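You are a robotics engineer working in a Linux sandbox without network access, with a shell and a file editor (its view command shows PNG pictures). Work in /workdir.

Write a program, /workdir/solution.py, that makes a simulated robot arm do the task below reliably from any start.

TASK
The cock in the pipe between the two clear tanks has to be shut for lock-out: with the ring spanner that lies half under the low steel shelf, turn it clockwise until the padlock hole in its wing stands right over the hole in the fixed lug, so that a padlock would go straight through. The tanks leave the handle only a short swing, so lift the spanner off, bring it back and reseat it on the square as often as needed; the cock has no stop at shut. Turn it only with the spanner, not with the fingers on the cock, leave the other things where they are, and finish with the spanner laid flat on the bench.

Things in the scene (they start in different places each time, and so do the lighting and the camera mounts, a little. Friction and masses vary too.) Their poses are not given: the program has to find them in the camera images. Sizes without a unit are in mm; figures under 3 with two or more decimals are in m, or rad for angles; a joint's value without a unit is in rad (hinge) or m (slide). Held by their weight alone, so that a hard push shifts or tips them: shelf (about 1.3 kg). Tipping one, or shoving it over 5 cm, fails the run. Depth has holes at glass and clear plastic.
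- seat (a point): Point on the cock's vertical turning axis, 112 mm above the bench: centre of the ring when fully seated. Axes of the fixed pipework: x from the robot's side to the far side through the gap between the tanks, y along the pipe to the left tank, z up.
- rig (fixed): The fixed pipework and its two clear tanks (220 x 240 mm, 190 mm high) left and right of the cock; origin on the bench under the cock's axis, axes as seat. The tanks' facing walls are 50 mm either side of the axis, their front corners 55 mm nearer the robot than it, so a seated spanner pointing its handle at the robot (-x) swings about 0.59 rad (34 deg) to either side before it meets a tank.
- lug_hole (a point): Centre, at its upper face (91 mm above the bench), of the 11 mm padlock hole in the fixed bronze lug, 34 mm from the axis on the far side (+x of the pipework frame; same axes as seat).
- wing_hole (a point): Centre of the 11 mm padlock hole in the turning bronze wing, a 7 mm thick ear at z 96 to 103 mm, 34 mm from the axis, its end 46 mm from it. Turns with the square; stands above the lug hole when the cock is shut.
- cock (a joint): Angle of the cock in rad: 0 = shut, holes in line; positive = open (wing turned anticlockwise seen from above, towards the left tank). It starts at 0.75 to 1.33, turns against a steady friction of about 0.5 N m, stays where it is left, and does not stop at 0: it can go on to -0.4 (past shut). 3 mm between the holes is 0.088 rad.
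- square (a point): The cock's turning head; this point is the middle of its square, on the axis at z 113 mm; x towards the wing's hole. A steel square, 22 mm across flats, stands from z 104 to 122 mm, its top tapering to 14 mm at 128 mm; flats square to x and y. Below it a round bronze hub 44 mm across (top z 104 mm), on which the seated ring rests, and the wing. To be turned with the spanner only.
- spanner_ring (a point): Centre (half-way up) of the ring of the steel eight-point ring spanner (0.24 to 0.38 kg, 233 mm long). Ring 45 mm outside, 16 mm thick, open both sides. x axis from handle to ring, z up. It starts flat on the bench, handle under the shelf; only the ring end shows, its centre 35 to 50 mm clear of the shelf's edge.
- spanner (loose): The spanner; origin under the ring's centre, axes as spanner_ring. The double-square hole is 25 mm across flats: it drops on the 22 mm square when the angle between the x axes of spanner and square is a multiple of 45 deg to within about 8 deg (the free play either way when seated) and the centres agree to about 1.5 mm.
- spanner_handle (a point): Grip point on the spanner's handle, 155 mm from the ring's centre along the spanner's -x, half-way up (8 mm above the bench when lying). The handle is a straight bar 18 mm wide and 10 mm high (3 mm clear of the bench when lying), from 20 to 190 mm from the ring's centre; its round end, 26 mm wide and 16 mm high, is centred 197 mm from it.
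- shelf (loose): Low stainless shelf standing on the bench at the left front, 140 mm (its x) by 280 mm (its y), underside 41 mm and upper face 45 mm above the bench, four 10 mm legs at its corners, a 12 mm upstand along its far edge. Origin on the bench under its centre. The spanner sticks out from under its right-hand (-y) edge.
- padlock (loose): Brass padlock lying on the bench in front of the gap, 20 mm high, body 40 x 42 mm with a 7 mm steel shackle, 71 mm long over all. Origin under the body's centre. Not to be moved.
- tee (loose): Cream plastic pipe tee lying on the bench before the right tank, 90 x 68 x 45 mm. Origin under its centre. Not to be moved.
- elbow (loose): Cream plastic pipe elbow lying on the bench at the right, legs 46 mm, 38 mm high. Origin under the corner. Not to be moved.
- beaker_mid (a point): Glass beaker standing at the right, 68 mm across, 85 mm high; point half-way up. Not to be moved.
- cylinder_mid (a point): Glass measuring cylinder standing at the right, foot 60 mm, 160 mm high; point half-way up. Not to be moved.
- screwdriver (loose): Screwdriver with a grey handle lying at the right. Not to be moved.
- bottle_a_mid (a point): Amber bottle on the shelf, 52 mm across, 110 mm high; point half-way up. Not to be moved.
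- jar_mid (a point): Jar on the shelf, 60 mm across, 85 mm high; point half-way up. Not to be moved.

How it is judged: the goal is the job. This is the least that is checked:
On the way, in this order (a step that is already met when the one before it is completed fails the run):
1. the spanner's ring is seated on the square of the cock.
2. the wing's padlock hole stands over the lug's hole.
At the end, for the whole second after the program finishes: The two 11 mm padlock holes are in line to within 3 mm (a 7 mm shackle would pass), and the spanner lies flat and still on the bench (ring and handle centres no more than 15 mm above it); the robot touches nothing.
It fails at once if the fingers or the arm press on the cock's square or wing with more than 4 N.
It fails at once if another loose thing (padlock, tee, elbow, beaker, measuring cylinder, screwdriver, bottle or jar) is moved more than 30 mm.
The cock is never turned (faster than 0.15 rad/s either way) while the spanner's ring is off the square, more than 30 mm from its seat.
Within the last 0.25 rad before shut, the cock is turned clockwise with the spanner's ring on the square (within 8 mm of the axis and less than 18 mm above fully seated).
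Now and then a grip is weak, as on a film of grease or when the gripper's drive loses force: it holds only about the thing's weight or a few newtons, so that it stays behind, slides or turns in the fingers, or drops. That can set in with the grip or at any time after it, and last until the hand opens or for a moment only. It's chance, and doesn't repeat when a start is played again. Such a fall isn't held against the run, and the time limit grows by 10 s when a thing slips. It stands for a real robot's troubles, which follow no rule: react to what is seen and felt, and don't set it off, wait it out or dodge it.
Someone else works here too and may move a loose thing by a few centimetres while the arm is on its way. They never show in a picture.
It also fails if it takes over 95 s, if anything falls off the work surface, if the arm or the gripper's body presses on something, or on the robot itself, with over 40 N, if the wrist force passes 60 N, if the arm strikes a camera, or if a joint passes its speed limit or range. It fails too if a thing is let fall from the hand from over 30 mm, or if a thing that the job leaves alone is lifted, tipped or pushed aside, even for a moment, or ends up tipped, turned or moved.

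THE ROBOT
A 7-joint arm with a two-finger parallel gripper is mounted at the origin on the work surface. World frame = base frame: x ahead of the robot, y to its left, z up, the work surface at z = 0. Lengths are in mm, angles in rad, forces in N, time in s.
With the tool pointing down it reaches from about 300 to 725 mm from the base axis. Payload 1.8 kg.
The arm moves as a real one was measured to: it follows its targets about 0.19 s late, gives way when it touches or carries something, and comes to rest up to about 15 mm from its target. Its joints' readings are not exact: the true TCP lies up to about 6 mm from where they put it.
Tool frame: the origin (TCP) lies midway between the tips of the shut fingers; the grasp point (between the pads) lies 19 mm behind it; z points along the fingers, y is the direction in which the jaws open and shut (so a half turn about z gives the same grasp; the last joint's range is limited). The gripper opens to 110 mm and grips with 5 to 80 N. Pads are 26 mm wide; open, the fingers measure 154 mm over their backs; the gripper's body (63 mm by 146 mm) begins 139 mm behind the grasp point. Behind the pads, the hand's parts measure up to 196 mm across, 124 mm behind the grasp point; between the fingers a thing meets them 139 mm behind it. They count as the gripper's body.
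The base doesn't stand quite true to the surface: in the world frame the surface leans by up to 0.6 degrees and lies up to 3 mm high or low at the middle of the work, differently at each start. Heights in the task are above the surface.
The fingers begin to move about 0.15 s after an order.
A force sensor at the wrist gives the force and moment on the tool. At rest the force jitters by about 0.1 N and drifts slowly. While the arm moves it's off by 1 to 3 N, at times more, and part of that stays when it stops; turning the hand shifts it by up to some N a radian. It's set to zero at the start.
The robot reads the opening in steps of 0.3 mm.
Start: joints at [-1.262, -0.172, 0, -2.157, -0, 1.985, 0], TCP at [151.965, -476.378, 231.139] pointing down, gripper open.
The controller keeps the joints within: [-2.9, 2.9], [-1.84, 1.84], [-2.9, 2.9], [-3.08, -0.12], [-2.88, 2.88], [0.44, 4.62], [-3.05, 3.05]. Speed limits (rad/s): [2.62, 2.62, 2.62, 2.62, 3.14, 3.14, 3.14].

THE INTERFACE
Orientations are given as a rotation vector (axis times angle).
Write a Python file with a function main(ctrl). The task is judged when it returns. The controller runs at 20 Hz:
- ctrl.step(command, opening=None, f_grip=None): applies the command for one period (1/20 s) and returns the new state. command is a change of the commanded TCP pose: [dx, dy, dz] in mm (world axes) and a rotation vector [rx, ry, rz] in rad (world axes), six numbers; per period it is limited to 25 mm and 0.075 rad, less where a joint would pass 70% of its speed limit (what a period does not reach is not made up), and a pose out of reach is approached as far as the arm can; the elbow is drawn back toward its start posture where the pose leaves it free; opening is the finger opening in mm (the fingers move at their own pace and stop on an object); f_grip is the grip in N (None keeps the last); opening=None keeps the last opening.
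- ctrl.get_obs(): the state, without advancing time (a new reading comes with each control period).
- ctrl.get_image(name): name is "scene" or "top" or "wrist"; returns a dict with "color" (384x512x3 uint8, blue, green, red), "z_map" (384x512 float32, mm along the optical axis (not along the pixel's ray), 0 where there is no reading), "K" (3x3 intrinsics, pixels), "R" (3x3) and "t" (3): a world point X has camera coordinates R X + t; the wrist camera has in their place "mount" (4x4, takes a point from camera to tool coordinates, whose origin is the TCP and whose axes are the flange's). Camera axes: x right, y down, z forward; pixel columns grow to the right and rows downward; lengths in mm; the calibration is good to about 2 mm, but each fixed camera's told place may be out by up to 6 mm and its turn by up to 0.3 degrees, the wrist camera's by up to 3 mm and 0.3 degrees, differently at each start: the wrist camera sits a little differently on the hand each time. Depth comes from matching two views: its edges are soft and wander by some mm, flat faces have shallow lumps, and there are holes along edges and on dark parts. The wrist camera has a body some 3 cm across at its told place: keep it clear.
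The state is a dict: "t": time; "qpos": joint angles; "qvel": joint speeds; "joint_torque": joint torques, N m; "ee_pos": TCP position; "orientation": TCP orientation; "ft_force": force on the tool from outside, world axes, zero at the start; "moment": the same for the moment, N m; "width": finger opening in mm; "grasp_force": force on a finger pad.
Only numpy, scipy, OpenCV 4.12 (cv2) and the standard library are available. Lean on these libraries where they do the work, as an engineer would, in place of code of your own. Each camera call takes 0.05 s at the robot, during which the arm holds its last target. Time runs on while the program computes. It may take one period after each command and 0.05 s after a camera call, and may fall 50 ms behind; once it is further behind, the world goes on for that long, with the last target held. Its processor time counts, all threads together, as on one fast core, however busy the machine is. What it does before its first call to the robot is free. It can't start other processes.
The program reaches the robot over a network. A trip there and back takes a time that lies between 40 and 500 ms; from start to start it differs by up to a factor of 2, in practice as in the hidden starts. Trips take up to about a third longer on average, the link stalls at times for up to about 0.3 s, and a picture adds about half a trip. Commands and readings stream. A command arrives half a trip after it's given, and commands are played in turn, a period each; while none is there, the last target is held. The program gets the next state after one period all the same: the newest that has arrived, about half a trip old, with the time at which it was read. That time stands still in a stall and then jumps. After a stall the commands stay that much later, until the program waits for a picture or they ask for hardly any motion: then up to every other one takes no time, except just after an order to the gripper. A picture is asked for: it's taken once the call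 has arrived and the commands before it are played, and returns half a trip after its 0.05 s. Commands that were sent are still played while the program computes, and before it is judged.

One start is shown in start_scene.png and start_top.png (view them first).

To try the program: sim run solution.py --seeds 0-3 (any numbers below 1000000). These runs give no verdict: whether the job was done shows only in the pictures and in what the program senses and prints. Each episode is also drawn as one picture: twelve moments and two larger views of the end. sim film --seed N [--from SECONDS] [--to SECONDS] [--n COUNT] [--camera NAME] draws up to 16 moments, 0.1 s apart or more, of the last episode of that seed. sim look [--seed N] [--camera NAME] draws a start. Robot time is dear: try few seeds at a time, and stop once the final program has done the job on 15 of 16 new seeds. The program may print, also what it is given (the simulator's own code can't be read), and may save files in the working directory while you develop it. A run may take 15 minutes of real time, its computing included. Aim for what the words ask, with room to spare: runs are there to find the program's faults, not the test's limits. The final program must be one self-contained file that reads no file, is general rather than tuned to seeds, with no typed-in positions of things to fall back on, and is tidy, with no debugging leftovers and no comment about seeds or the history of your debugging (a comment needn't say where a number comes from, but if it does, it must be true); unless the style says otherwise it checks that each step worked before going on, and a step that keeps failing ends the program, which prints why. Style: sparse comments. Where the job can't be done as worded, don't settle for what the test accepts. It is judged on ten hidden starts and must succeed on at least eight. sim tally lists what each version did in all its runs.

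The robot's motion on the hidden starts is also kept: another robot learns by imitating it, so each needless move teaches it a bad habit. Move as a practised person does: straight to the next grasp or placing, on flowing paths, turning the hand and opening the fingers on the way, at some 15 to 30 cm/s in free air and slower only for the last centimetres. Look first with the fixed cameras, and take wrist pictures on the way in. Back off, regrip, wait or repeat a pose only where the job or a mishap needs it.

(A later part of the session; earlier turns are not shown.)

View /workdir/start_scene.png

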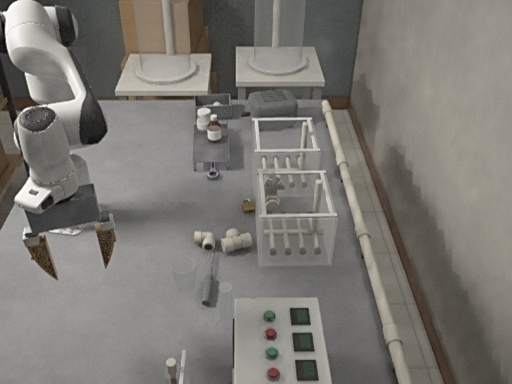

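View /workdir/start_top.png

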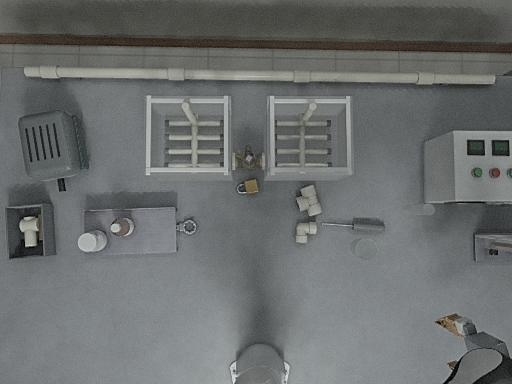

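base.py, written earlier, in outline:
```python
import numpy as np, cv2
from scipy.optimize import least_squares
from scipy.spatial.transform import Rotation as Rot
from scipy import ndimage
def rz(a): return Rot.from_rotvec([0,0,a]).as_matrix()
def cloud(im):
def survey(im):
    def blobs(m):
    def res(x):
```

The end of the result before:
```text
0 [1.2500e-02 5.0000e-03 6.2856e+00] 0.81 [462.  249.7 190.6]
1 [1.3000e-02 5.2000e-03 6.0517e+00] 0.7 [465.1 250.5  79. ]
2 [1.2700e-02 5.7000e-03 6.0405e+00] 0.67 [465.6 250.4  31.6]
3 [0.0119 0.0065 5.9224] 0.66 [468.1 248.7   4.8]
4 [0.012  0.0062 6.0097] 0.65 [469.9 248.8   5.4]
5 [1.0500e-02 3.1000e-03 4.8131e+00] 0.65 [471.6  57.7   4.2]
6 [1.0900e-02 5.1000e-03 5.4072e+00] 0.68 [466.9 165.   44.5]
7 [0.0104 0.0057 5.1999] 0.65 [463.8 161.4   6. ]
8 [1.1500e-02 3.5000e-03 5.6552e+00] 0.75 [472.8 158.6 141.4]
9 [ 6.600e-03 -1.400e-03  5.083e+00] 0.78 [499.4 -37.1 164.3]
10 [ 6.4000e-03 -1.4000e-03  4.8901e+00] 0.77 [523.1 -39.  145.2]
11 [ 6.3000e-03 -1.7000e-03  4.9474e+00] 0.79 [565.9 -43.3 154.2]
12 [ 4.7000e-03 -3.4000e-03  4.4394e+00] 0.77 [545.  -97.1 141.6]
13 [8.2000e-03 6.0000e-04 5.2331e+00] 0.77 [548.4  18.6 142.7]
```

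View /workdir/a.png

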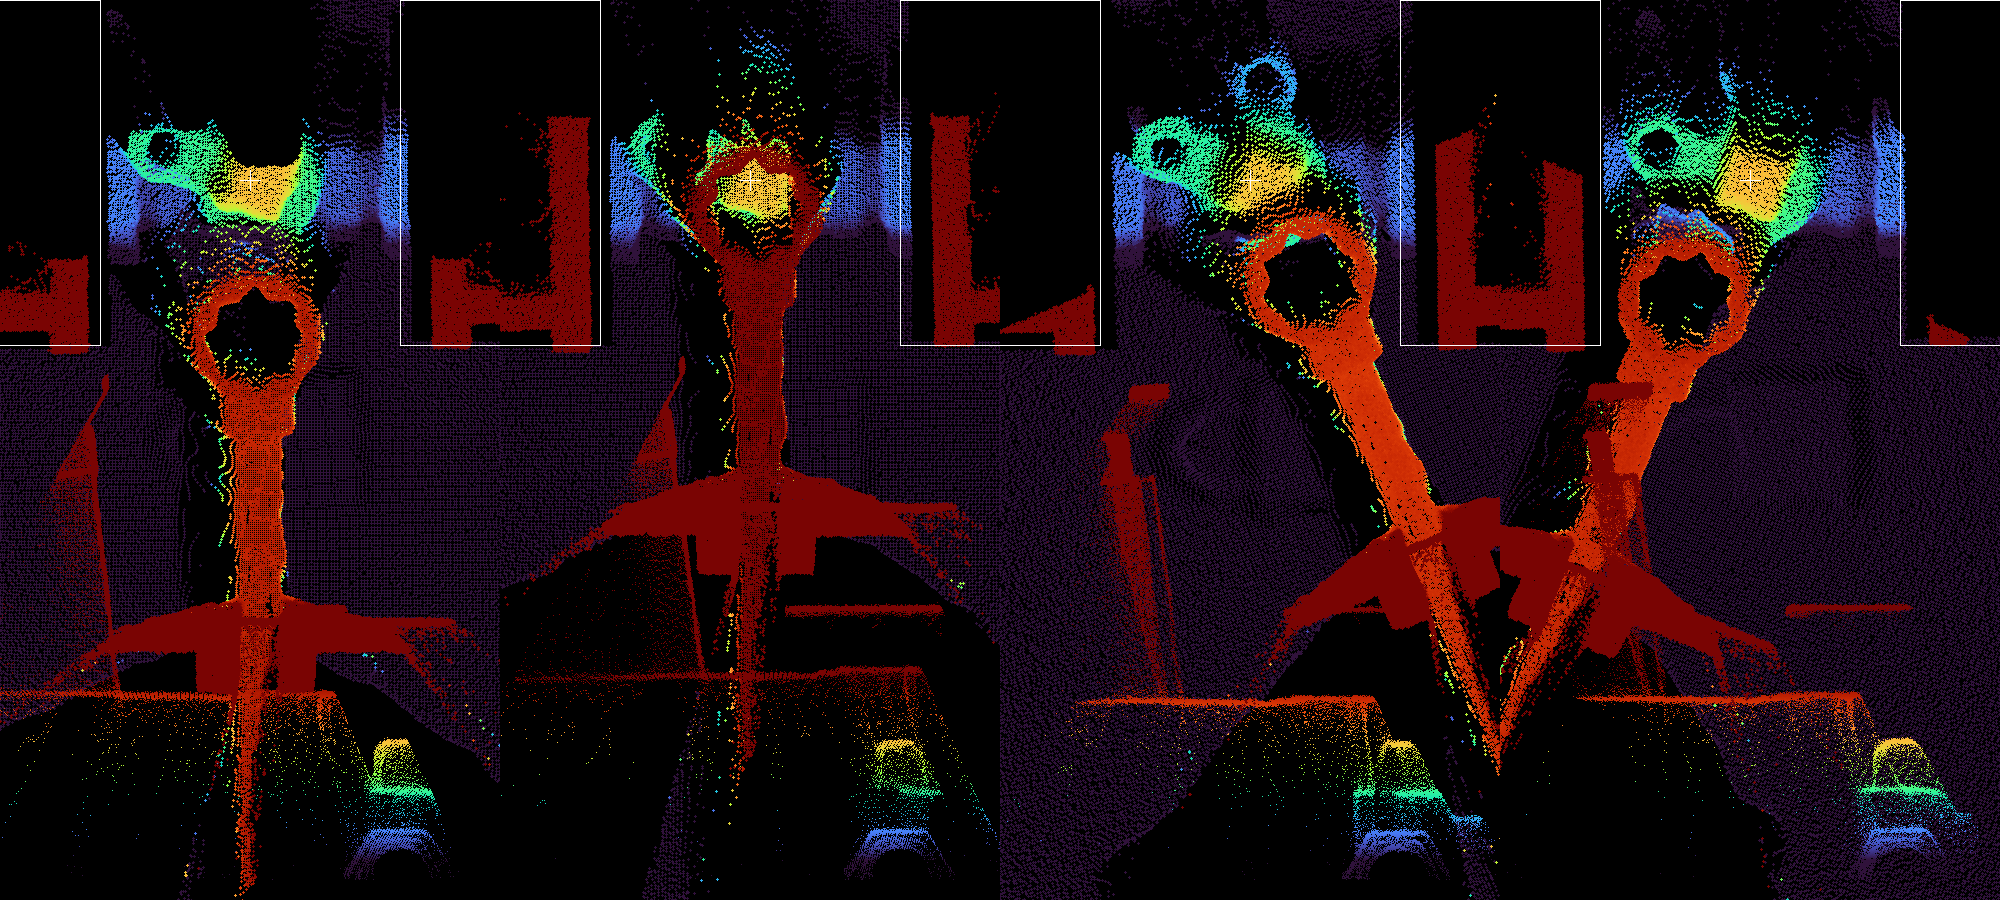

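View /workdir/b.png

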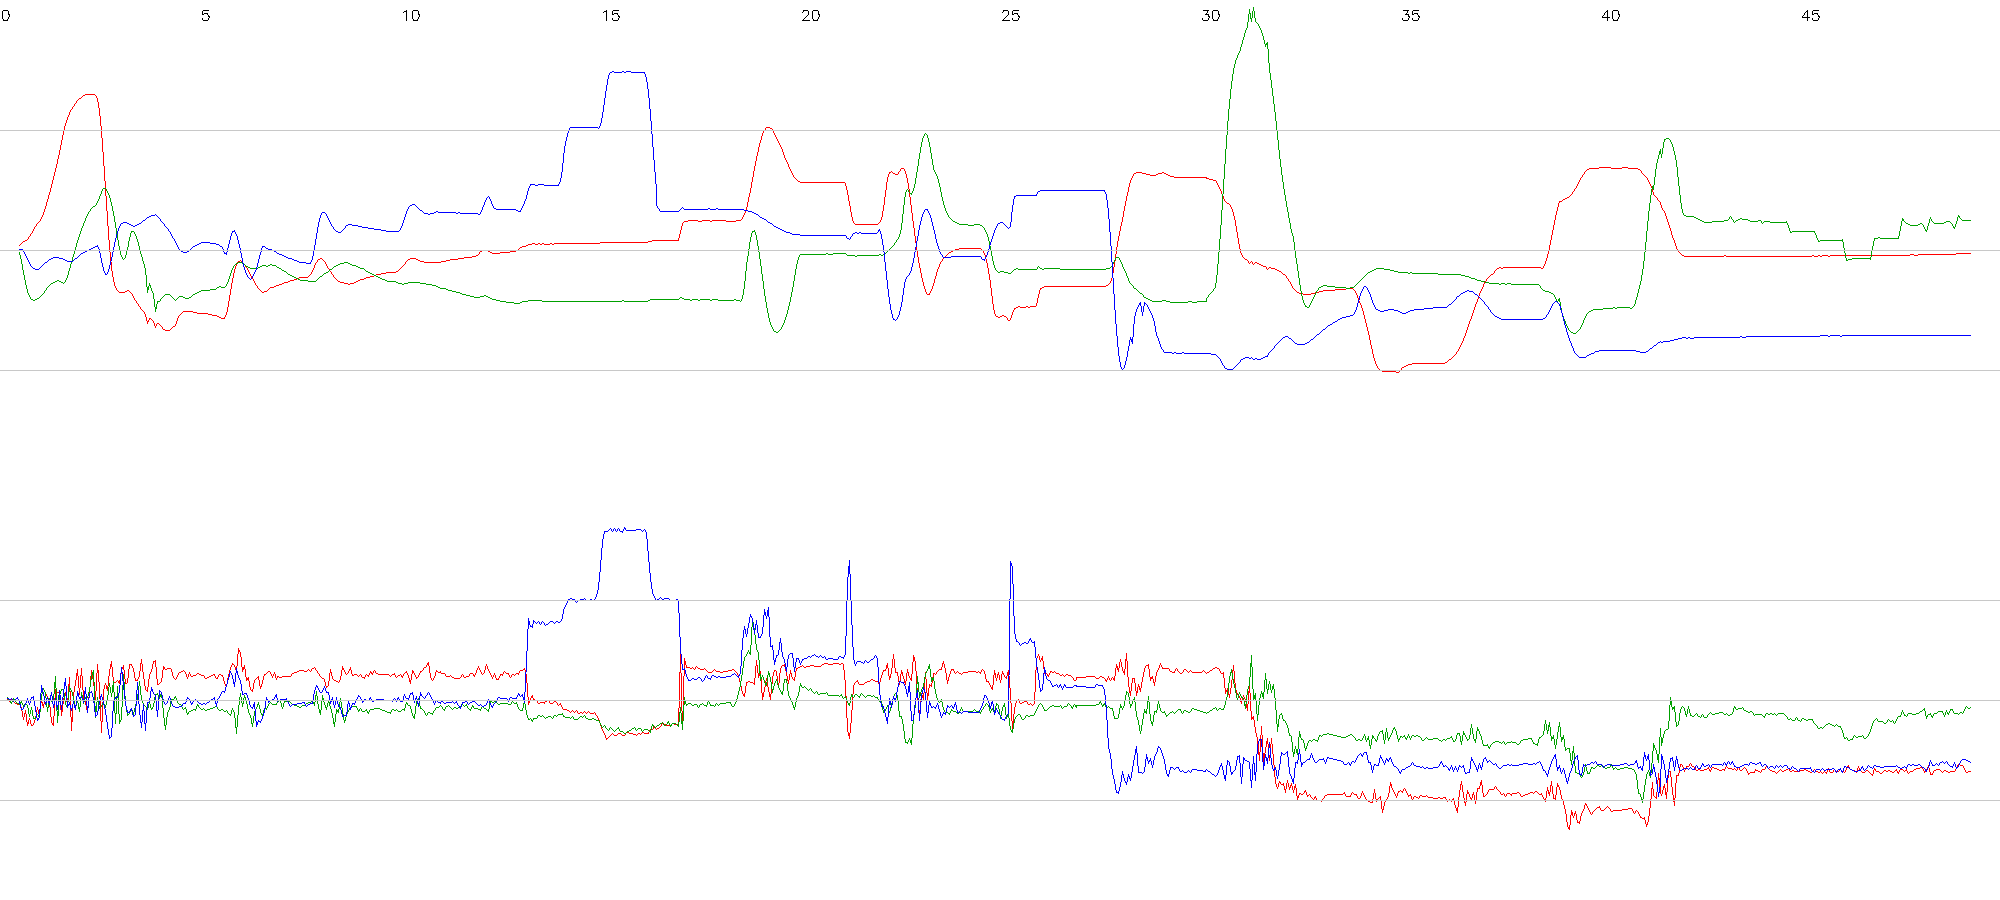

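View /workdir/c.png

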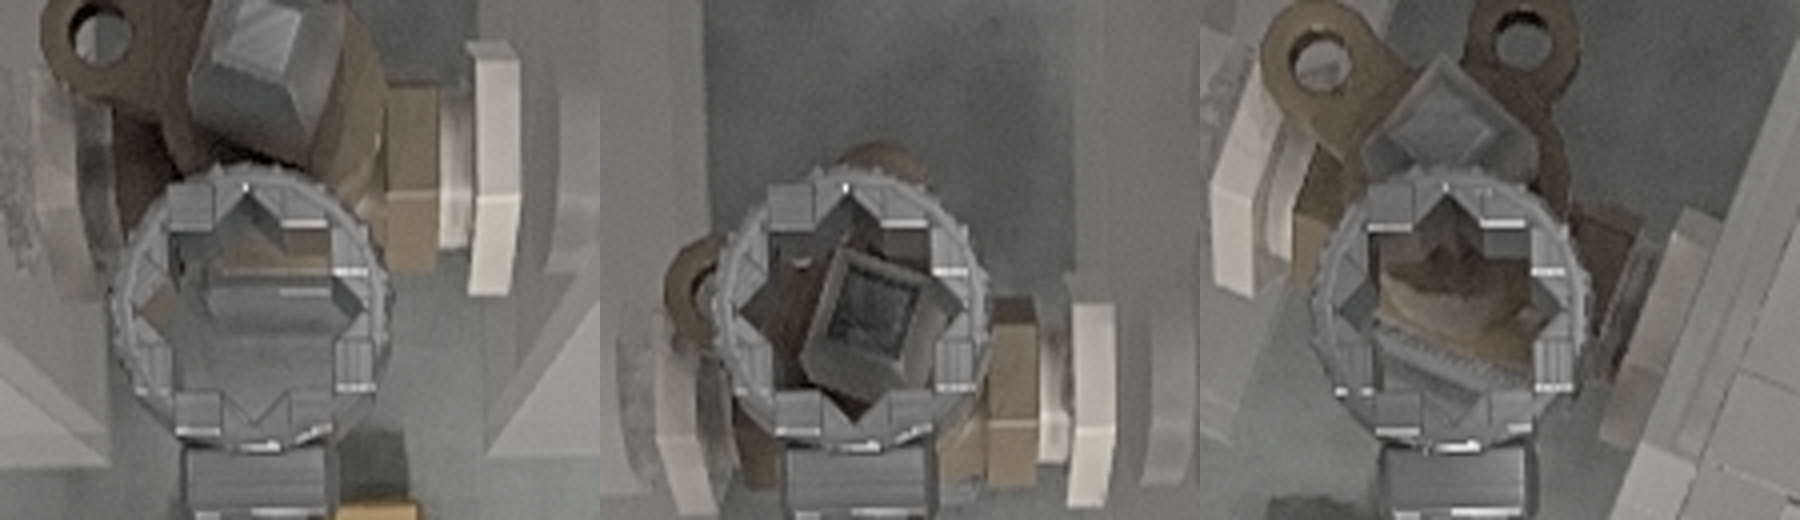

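```bash
cd /workdir; cat > kin.py <<'E'
import numpy as np
from scipy.spatial.transform import Rotation as Rot
DH=[(0,333,0),(0,0,-1),(0,316,1),(82.5,0,1),(-82.5,384,-1),(0,0,1),(88,0,1)]
def frames(q):
    T=np.eye(4);F=[]
    for (a,d,al),t in zip(DH,q):
        ca,sa=(1,0) if al==0 else (0,al);c,s=np.cos(t),np.sin(t)
        T=T@np.array([[c,-s,0,a],[s*ca,c*ca,-sa,-d*sa],[s*sa,c*sa,ca,d*ca],[0,0,0,1]]);F.append(T)
    return F
def jac(q,p):
    return np.array([np.r_[np.cross(T[:3,2],p-T[:3,3]),T[:3,2]] for T in frames(q)]).T
E
cat > v5.py <<'E'
from kin import *
import pickle,cv2
L,I,_=pickle.load(open('d/p1.pk','rb'))
for k in(0,300,800):
    o=L[k][2];T=frames(o['qpos'])[-1];print((T[:3,:3].T@(o['ee_pos']-T[:3,3])).round(2),Rot.from_matrix(T[:3,:3].T@Rot.from_rotvec(o['orientation']).as_matrix()).as_rotvec().round(4),o['qpos'].round(2))
E=[];V=[];t=[]
for k in range(6,len(L)):
    o=L[k][2];p,R,_=L[k-6];J=jac(o['qpos'],o['ee_pos']);e=np.r_[p-o['ee_pos'],Rot.from_matrix(R@Rot.from_rotvec(o['orientation']).as_matrix().T).as_rotvec()]
    E.append(np.linalg.pinv(J)@e);V.append(o['qvel']);t.append(o['t'])
E=np.array(E);V=np.array(V);t=np.array(t)
img=np.full((1400,2000,3),255,'u1')
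for j in range(7):
    y=100+200*j
    for d in(-50,0,50):cv2.line(img,(0,y+d),(2000,y+d),(200,200,200))
    cv2.polylines(img,[np.c_[t*40,y-E[:,j]*5000].astype('i4')],0,(0,0,255));cv2.polylines(img,[np.c_[t*40,y-np.tanh(V[:,j]*10)*80].astype('i4')],0,(255,0,0))
cv2.imwrite('b.png',img)
E
python3 v5.py
```

View /workdir/b.png

```text
[  0.   -0.  348.3] [ 0.  0. -0.] [-1.26 -0.17  0.   -2.16 -0.    1.99  0.  ]
[ -0.    0.  348.3] [-0. -0.  0.] [ 0.47  0.24  0.02 -2.29 -0.02  2.52  2.08]
[ -0.   -0.  348.3] [ 0. -0.  0.] [-0.04 -0.05  0.1  -2.3  -0.08  2.37  0.6 ]
```

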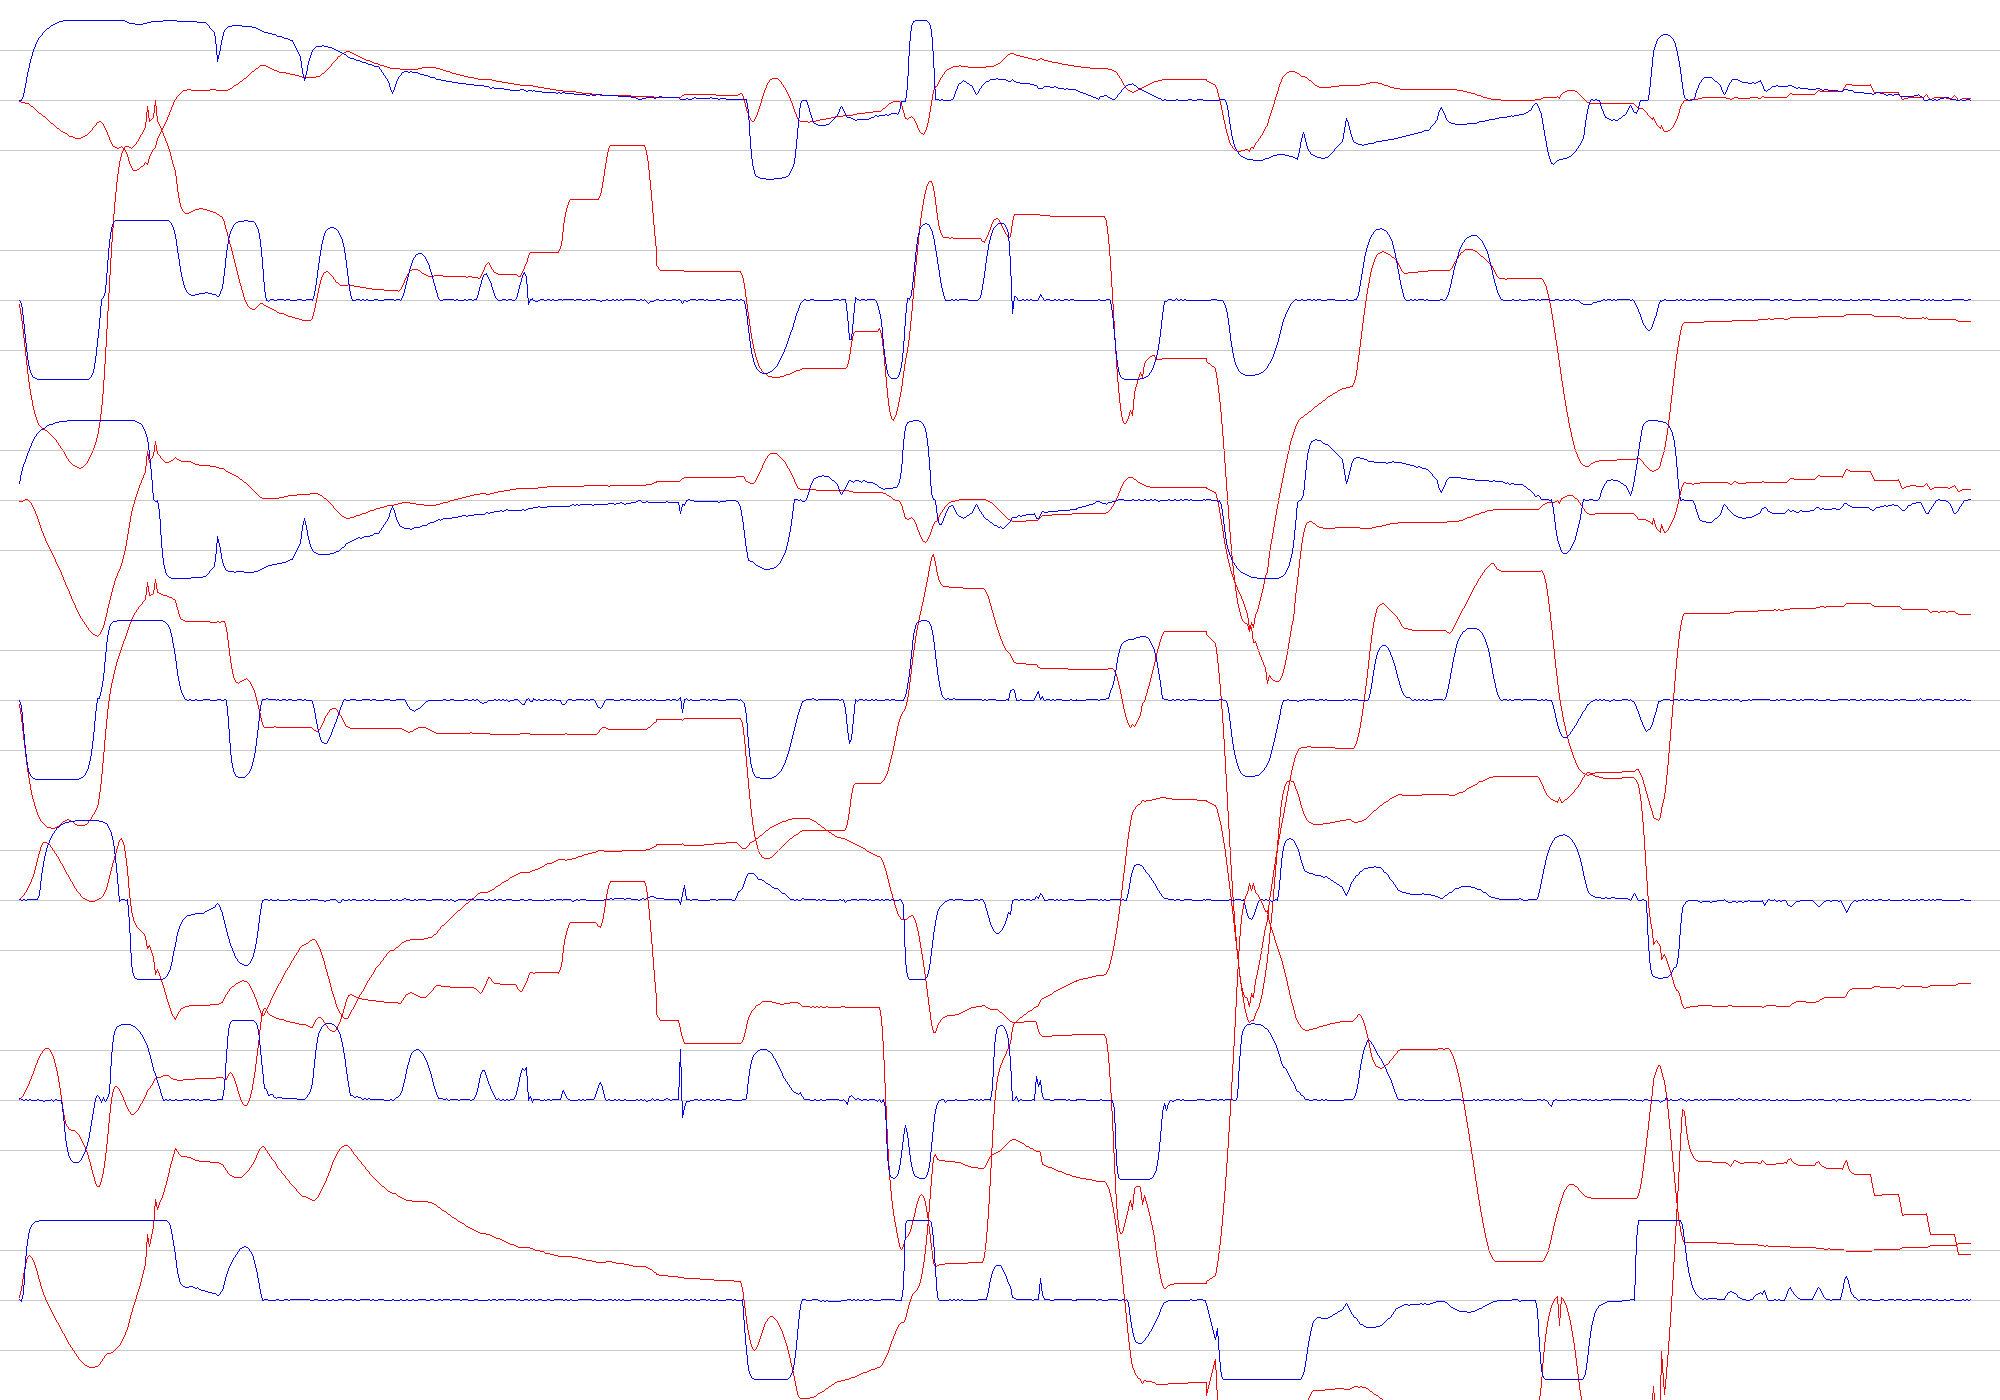

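```bash
cd /workdir; cat > v6.py <<'E'
from kin import *
import pickle,cv2
L,I,_=pickle.load(open('d/p1.pk','rb'))
Kq=np.diag([40,30,50,25,35,25,10.]);Kx=np.diag([400,400,400,15,15,15.]);Dq=np.diag([4,6,5,5,3,2,1.]);Dx=np.diag([37,37,37,2,2,2.])
for lag in(2,3,4):
  E=[];V=[];t=[]
  for k in range(6,len(L)):
    o=L[k][2];p,R,_=L[k-lag];q=o['qpos'];J=jac(q,o['ee_pos']);e=np.r_[p-o['ee_pos'],Rot.from_matrix(R@Rot.from_rotvec(o['orientation']).as_matrix().T).as_rotvec()]
    T=frames(q)[-1];Jf=jac(q,T[:3,3]+107*T[:3,2]);Jf[:3]/=1000
    E.append((Kq+Jf.T@Kx@Jf)@np.linalg.pinv(J)@e-(Dq+Jf.T@Dx@Jf)@o['qvel']);V.append(o['qvel']);t.append(o['t'])
  E=np.array(E);V=np.array(V);t=np.array(t)
  if lag==3:
    img=np.full((1400,2000,3),255,'u1')
    for j in range(7):
        y=100+200*j
        for d in(-50,0,50):cv2.line(img,(0,y+d),(2000,y+d),(200,200,200))
        cv2.polylines(img,[np.c_[t*40,y-E[:,j]*50].astype('i4')],0,(0,0,255));cv2.polylines(img,[np.c_[t*40,y-np.tanh(V[:,j]*20)*80].astype('i4')],0,(255,0,0))
    cv2.imwrite('b.png',img)
  for j in range(7):
    m=(abs(V[:,j])>.01)&((t<12.5)|((t>22)&(t<25)));A=np.c_[np.sign(V[m,j]),V[m,j],np.ones(m.sum())];c=np.linalg.lstsq(A,E[m,j],rcond=None)[0];print(lag,j+1,c.round(2),(A@c-E[m,j]).std().round(2))
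E
python3 v6.py
```

View /workdir/b.png

```text
2 1 [0.02 2.68 0.37] 1.06
2 2 [ 1.51  0.62 -0.33] 0.99
2 3 [0.54 4.22 1.83] 1.13
2 4 [ 1.01  2.93 -0.29] 0.64
2 5 [1.39 0.58 0.65] 0.6
2 6 [ 0.92 -0.17 -0.28] 0.16
2 7 [0.21 0.46 0.21] 0.13
3 1 [ 0.23 -2.53  0.35] 0.62
3 2 [ 1.07 -0.25 -0.25] 0.65
3 3 [ 0.21 -0.82  1.1 ] 0.8
3 4 [ 0.72  0.67 -0.21] 0.39
3 5 [ 1.13 -0.76  0.35] 0.41
3 6 [ 0.8  -0.43 -0.23] 0.14
3 7 [ 0.21 -0.04  0.21] 0.09
4 1 [ 0.4  -7.89  0.38] 0.59
4 2 [ 0.64 -1.2  -0.19] 0.54
4 3 [-0.09 -6.02  0.38] 0.58
4 4 [ 0.41 -1.6  -0.15] 0.55
4 5 [ 0.89 -2.19  0.07] 0.25
4 6 [ 0.68 -0.72 -0.19] 0.21
4 7 [ 0.2  -0.56  0.2 ] 0.08
```

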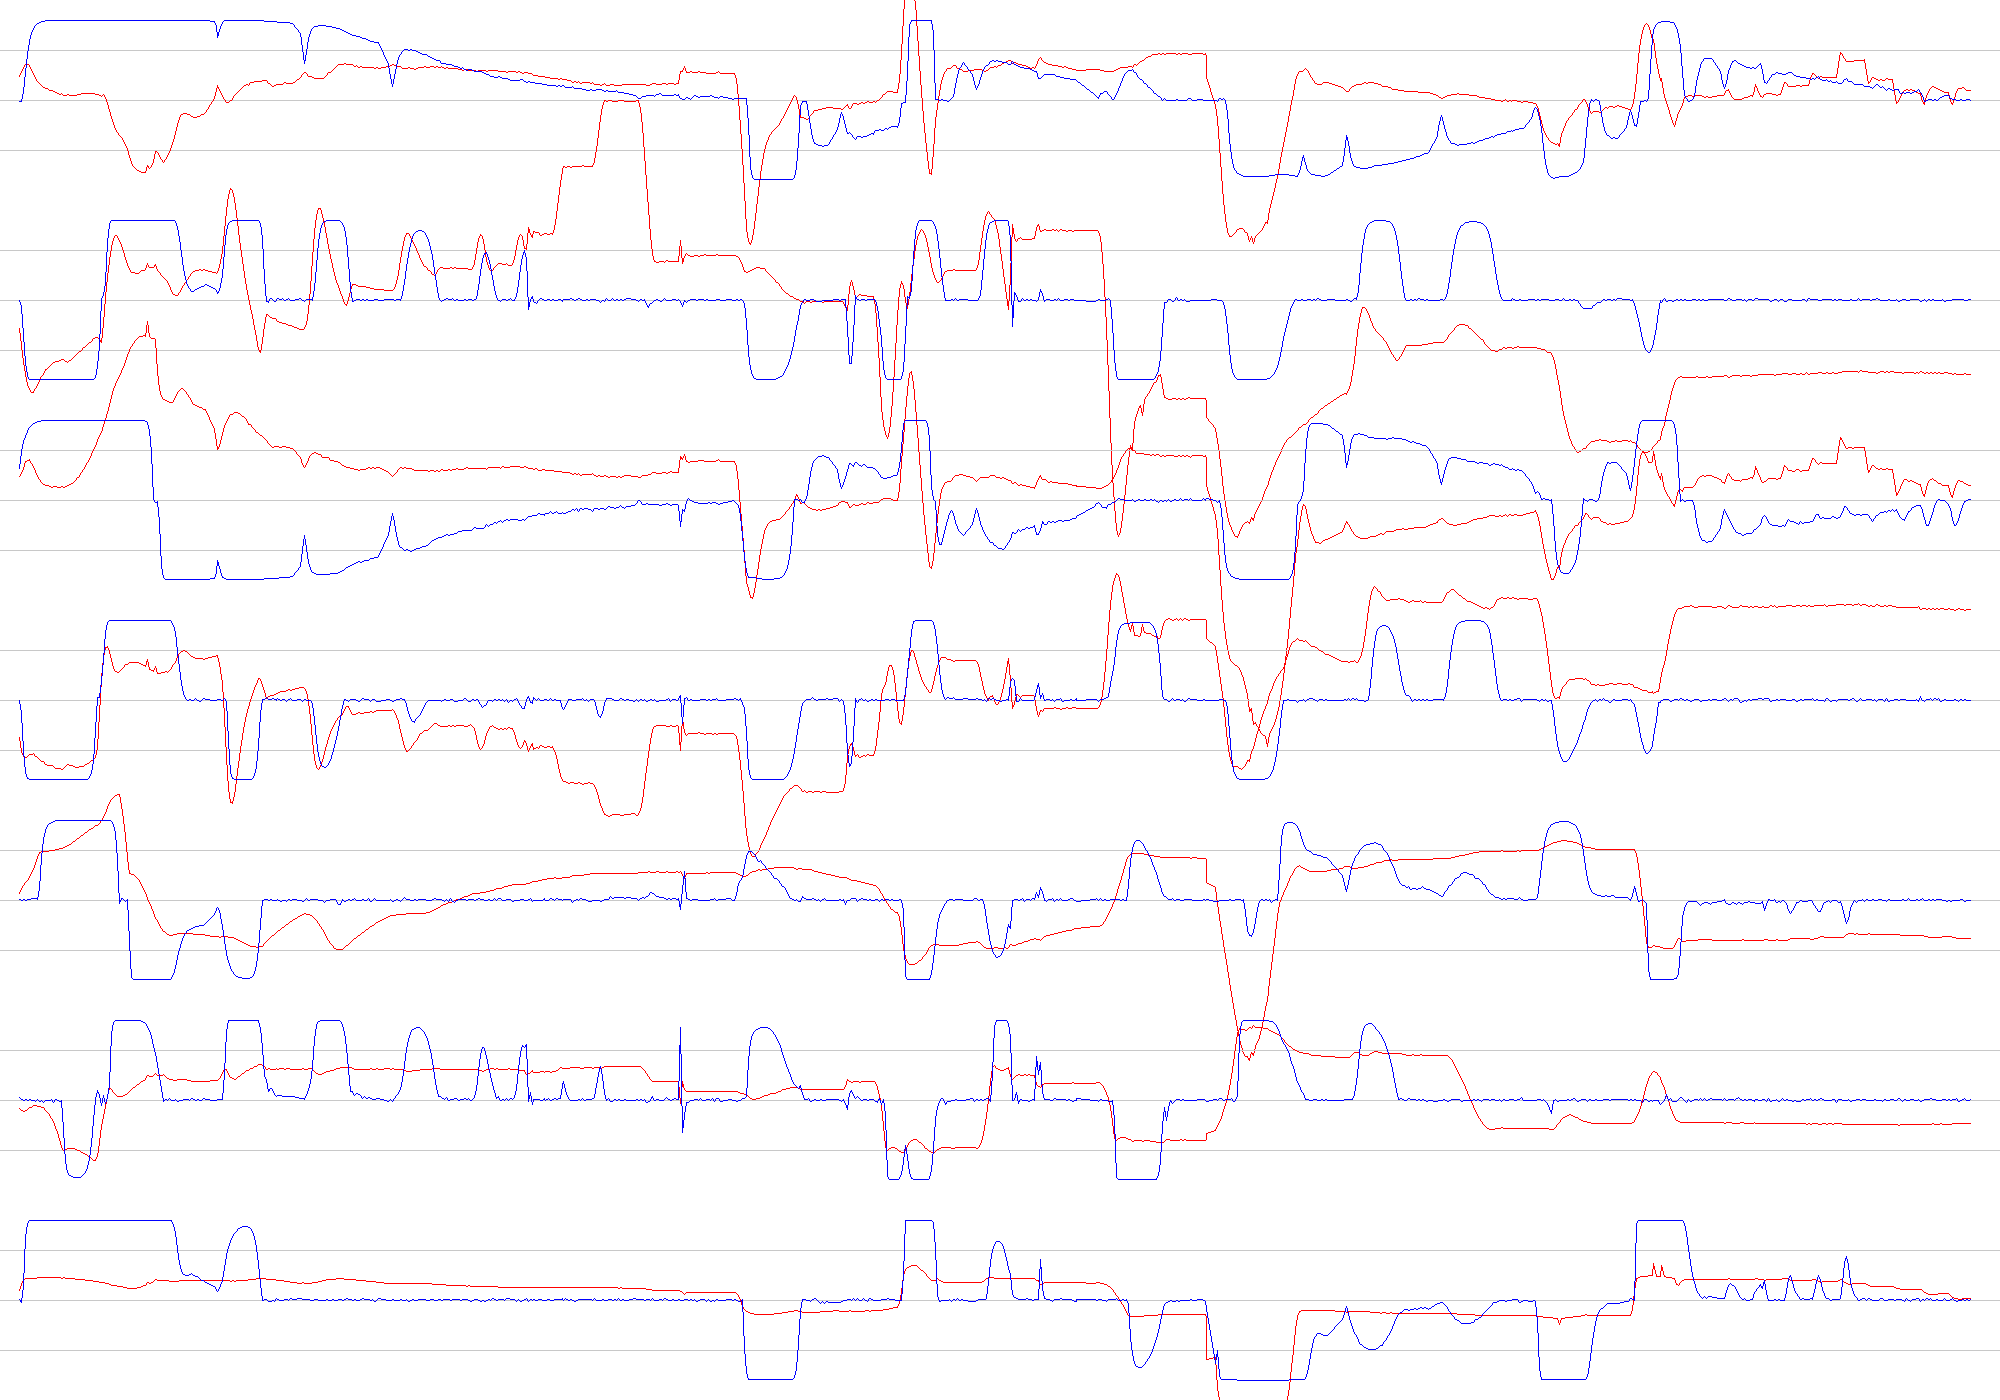

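```bash
cd /workdir; cat > v7.py <<'E'
from base import *
import pickle
L,I,(c,r,e,sy,ring)=pickle.load(open('d/p1.pk','rb'))
def wr(im):
    o=im['o'];T=np.eye(4);T[:3,:3]=Rot.from_rotvec(o['orientation']).as_matrix();T[:3,3]=o['ee_pos'];T=T@im['mount'];im['R']=T[:3,:3].T;im['t']=-im['R']@T[:3,3]
def ortho(im,o,h,s=6,n=55,img=None):
    g=np.arange(n*s,-n*s,-1)/s;X,Y=np.meshgrid(g,g,indexing='ij')
    P=np.stack([X+o[0],Y+o[1],0*X+h],-1)@im['R'].T+im['t'];u=P@im['K'].T;u=(u[...,:2]/u[...,2:]).astype('f4')
    return cv2.remap(im['color'] if img is None else img,u,None,cv2.INTER_CUBIC if img is None else 0)
A=[];B=[]
for i in(10,12,13):
    im=I[i];wr(im);z=cloud(im)[...,2]-5;h=cv2.applyColorMap(np.clip((z-80)/60*255,0,255).astype('u1'),cv2.COLORMAP_TURBO);h[im['z_map']==0]=0
    A.append(cv2.convertScaleAbs(ortho(im,r,108),alpha=1.5));B.append(ortho(im,r,108,img=h))
cv2.imwrite('a.png',np.vstack([np.hstack(A),np.hstack(B)]))
A=[];B=[]
for i in range(4):
    im=pickle.load(open(f'd/s{i}.pk','rb'))['top'];c,r,*_=survey(im);z0=c@[*r[:2],1]
    z=cloud(im)[...,2]-z0;h=cv2.applyColorMap(np.clip((z-70)/60*255,0,255).astype('u1'),cv2.COLORMAP_TURBO);h[im['z_map']==0]=0
    A.append(cv2.convertScaleAbs(ortho(im,r,103+z0,4),alpha=1.5));B.append(ortho(im,r,103+z0,4,img=h))
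cv2.imwrite('b.png',np.vstack([np.hstack(A),np.hstack(B)]))
E
python3 v7.py
```

View /workdir/a.png

View /workdir/b.png

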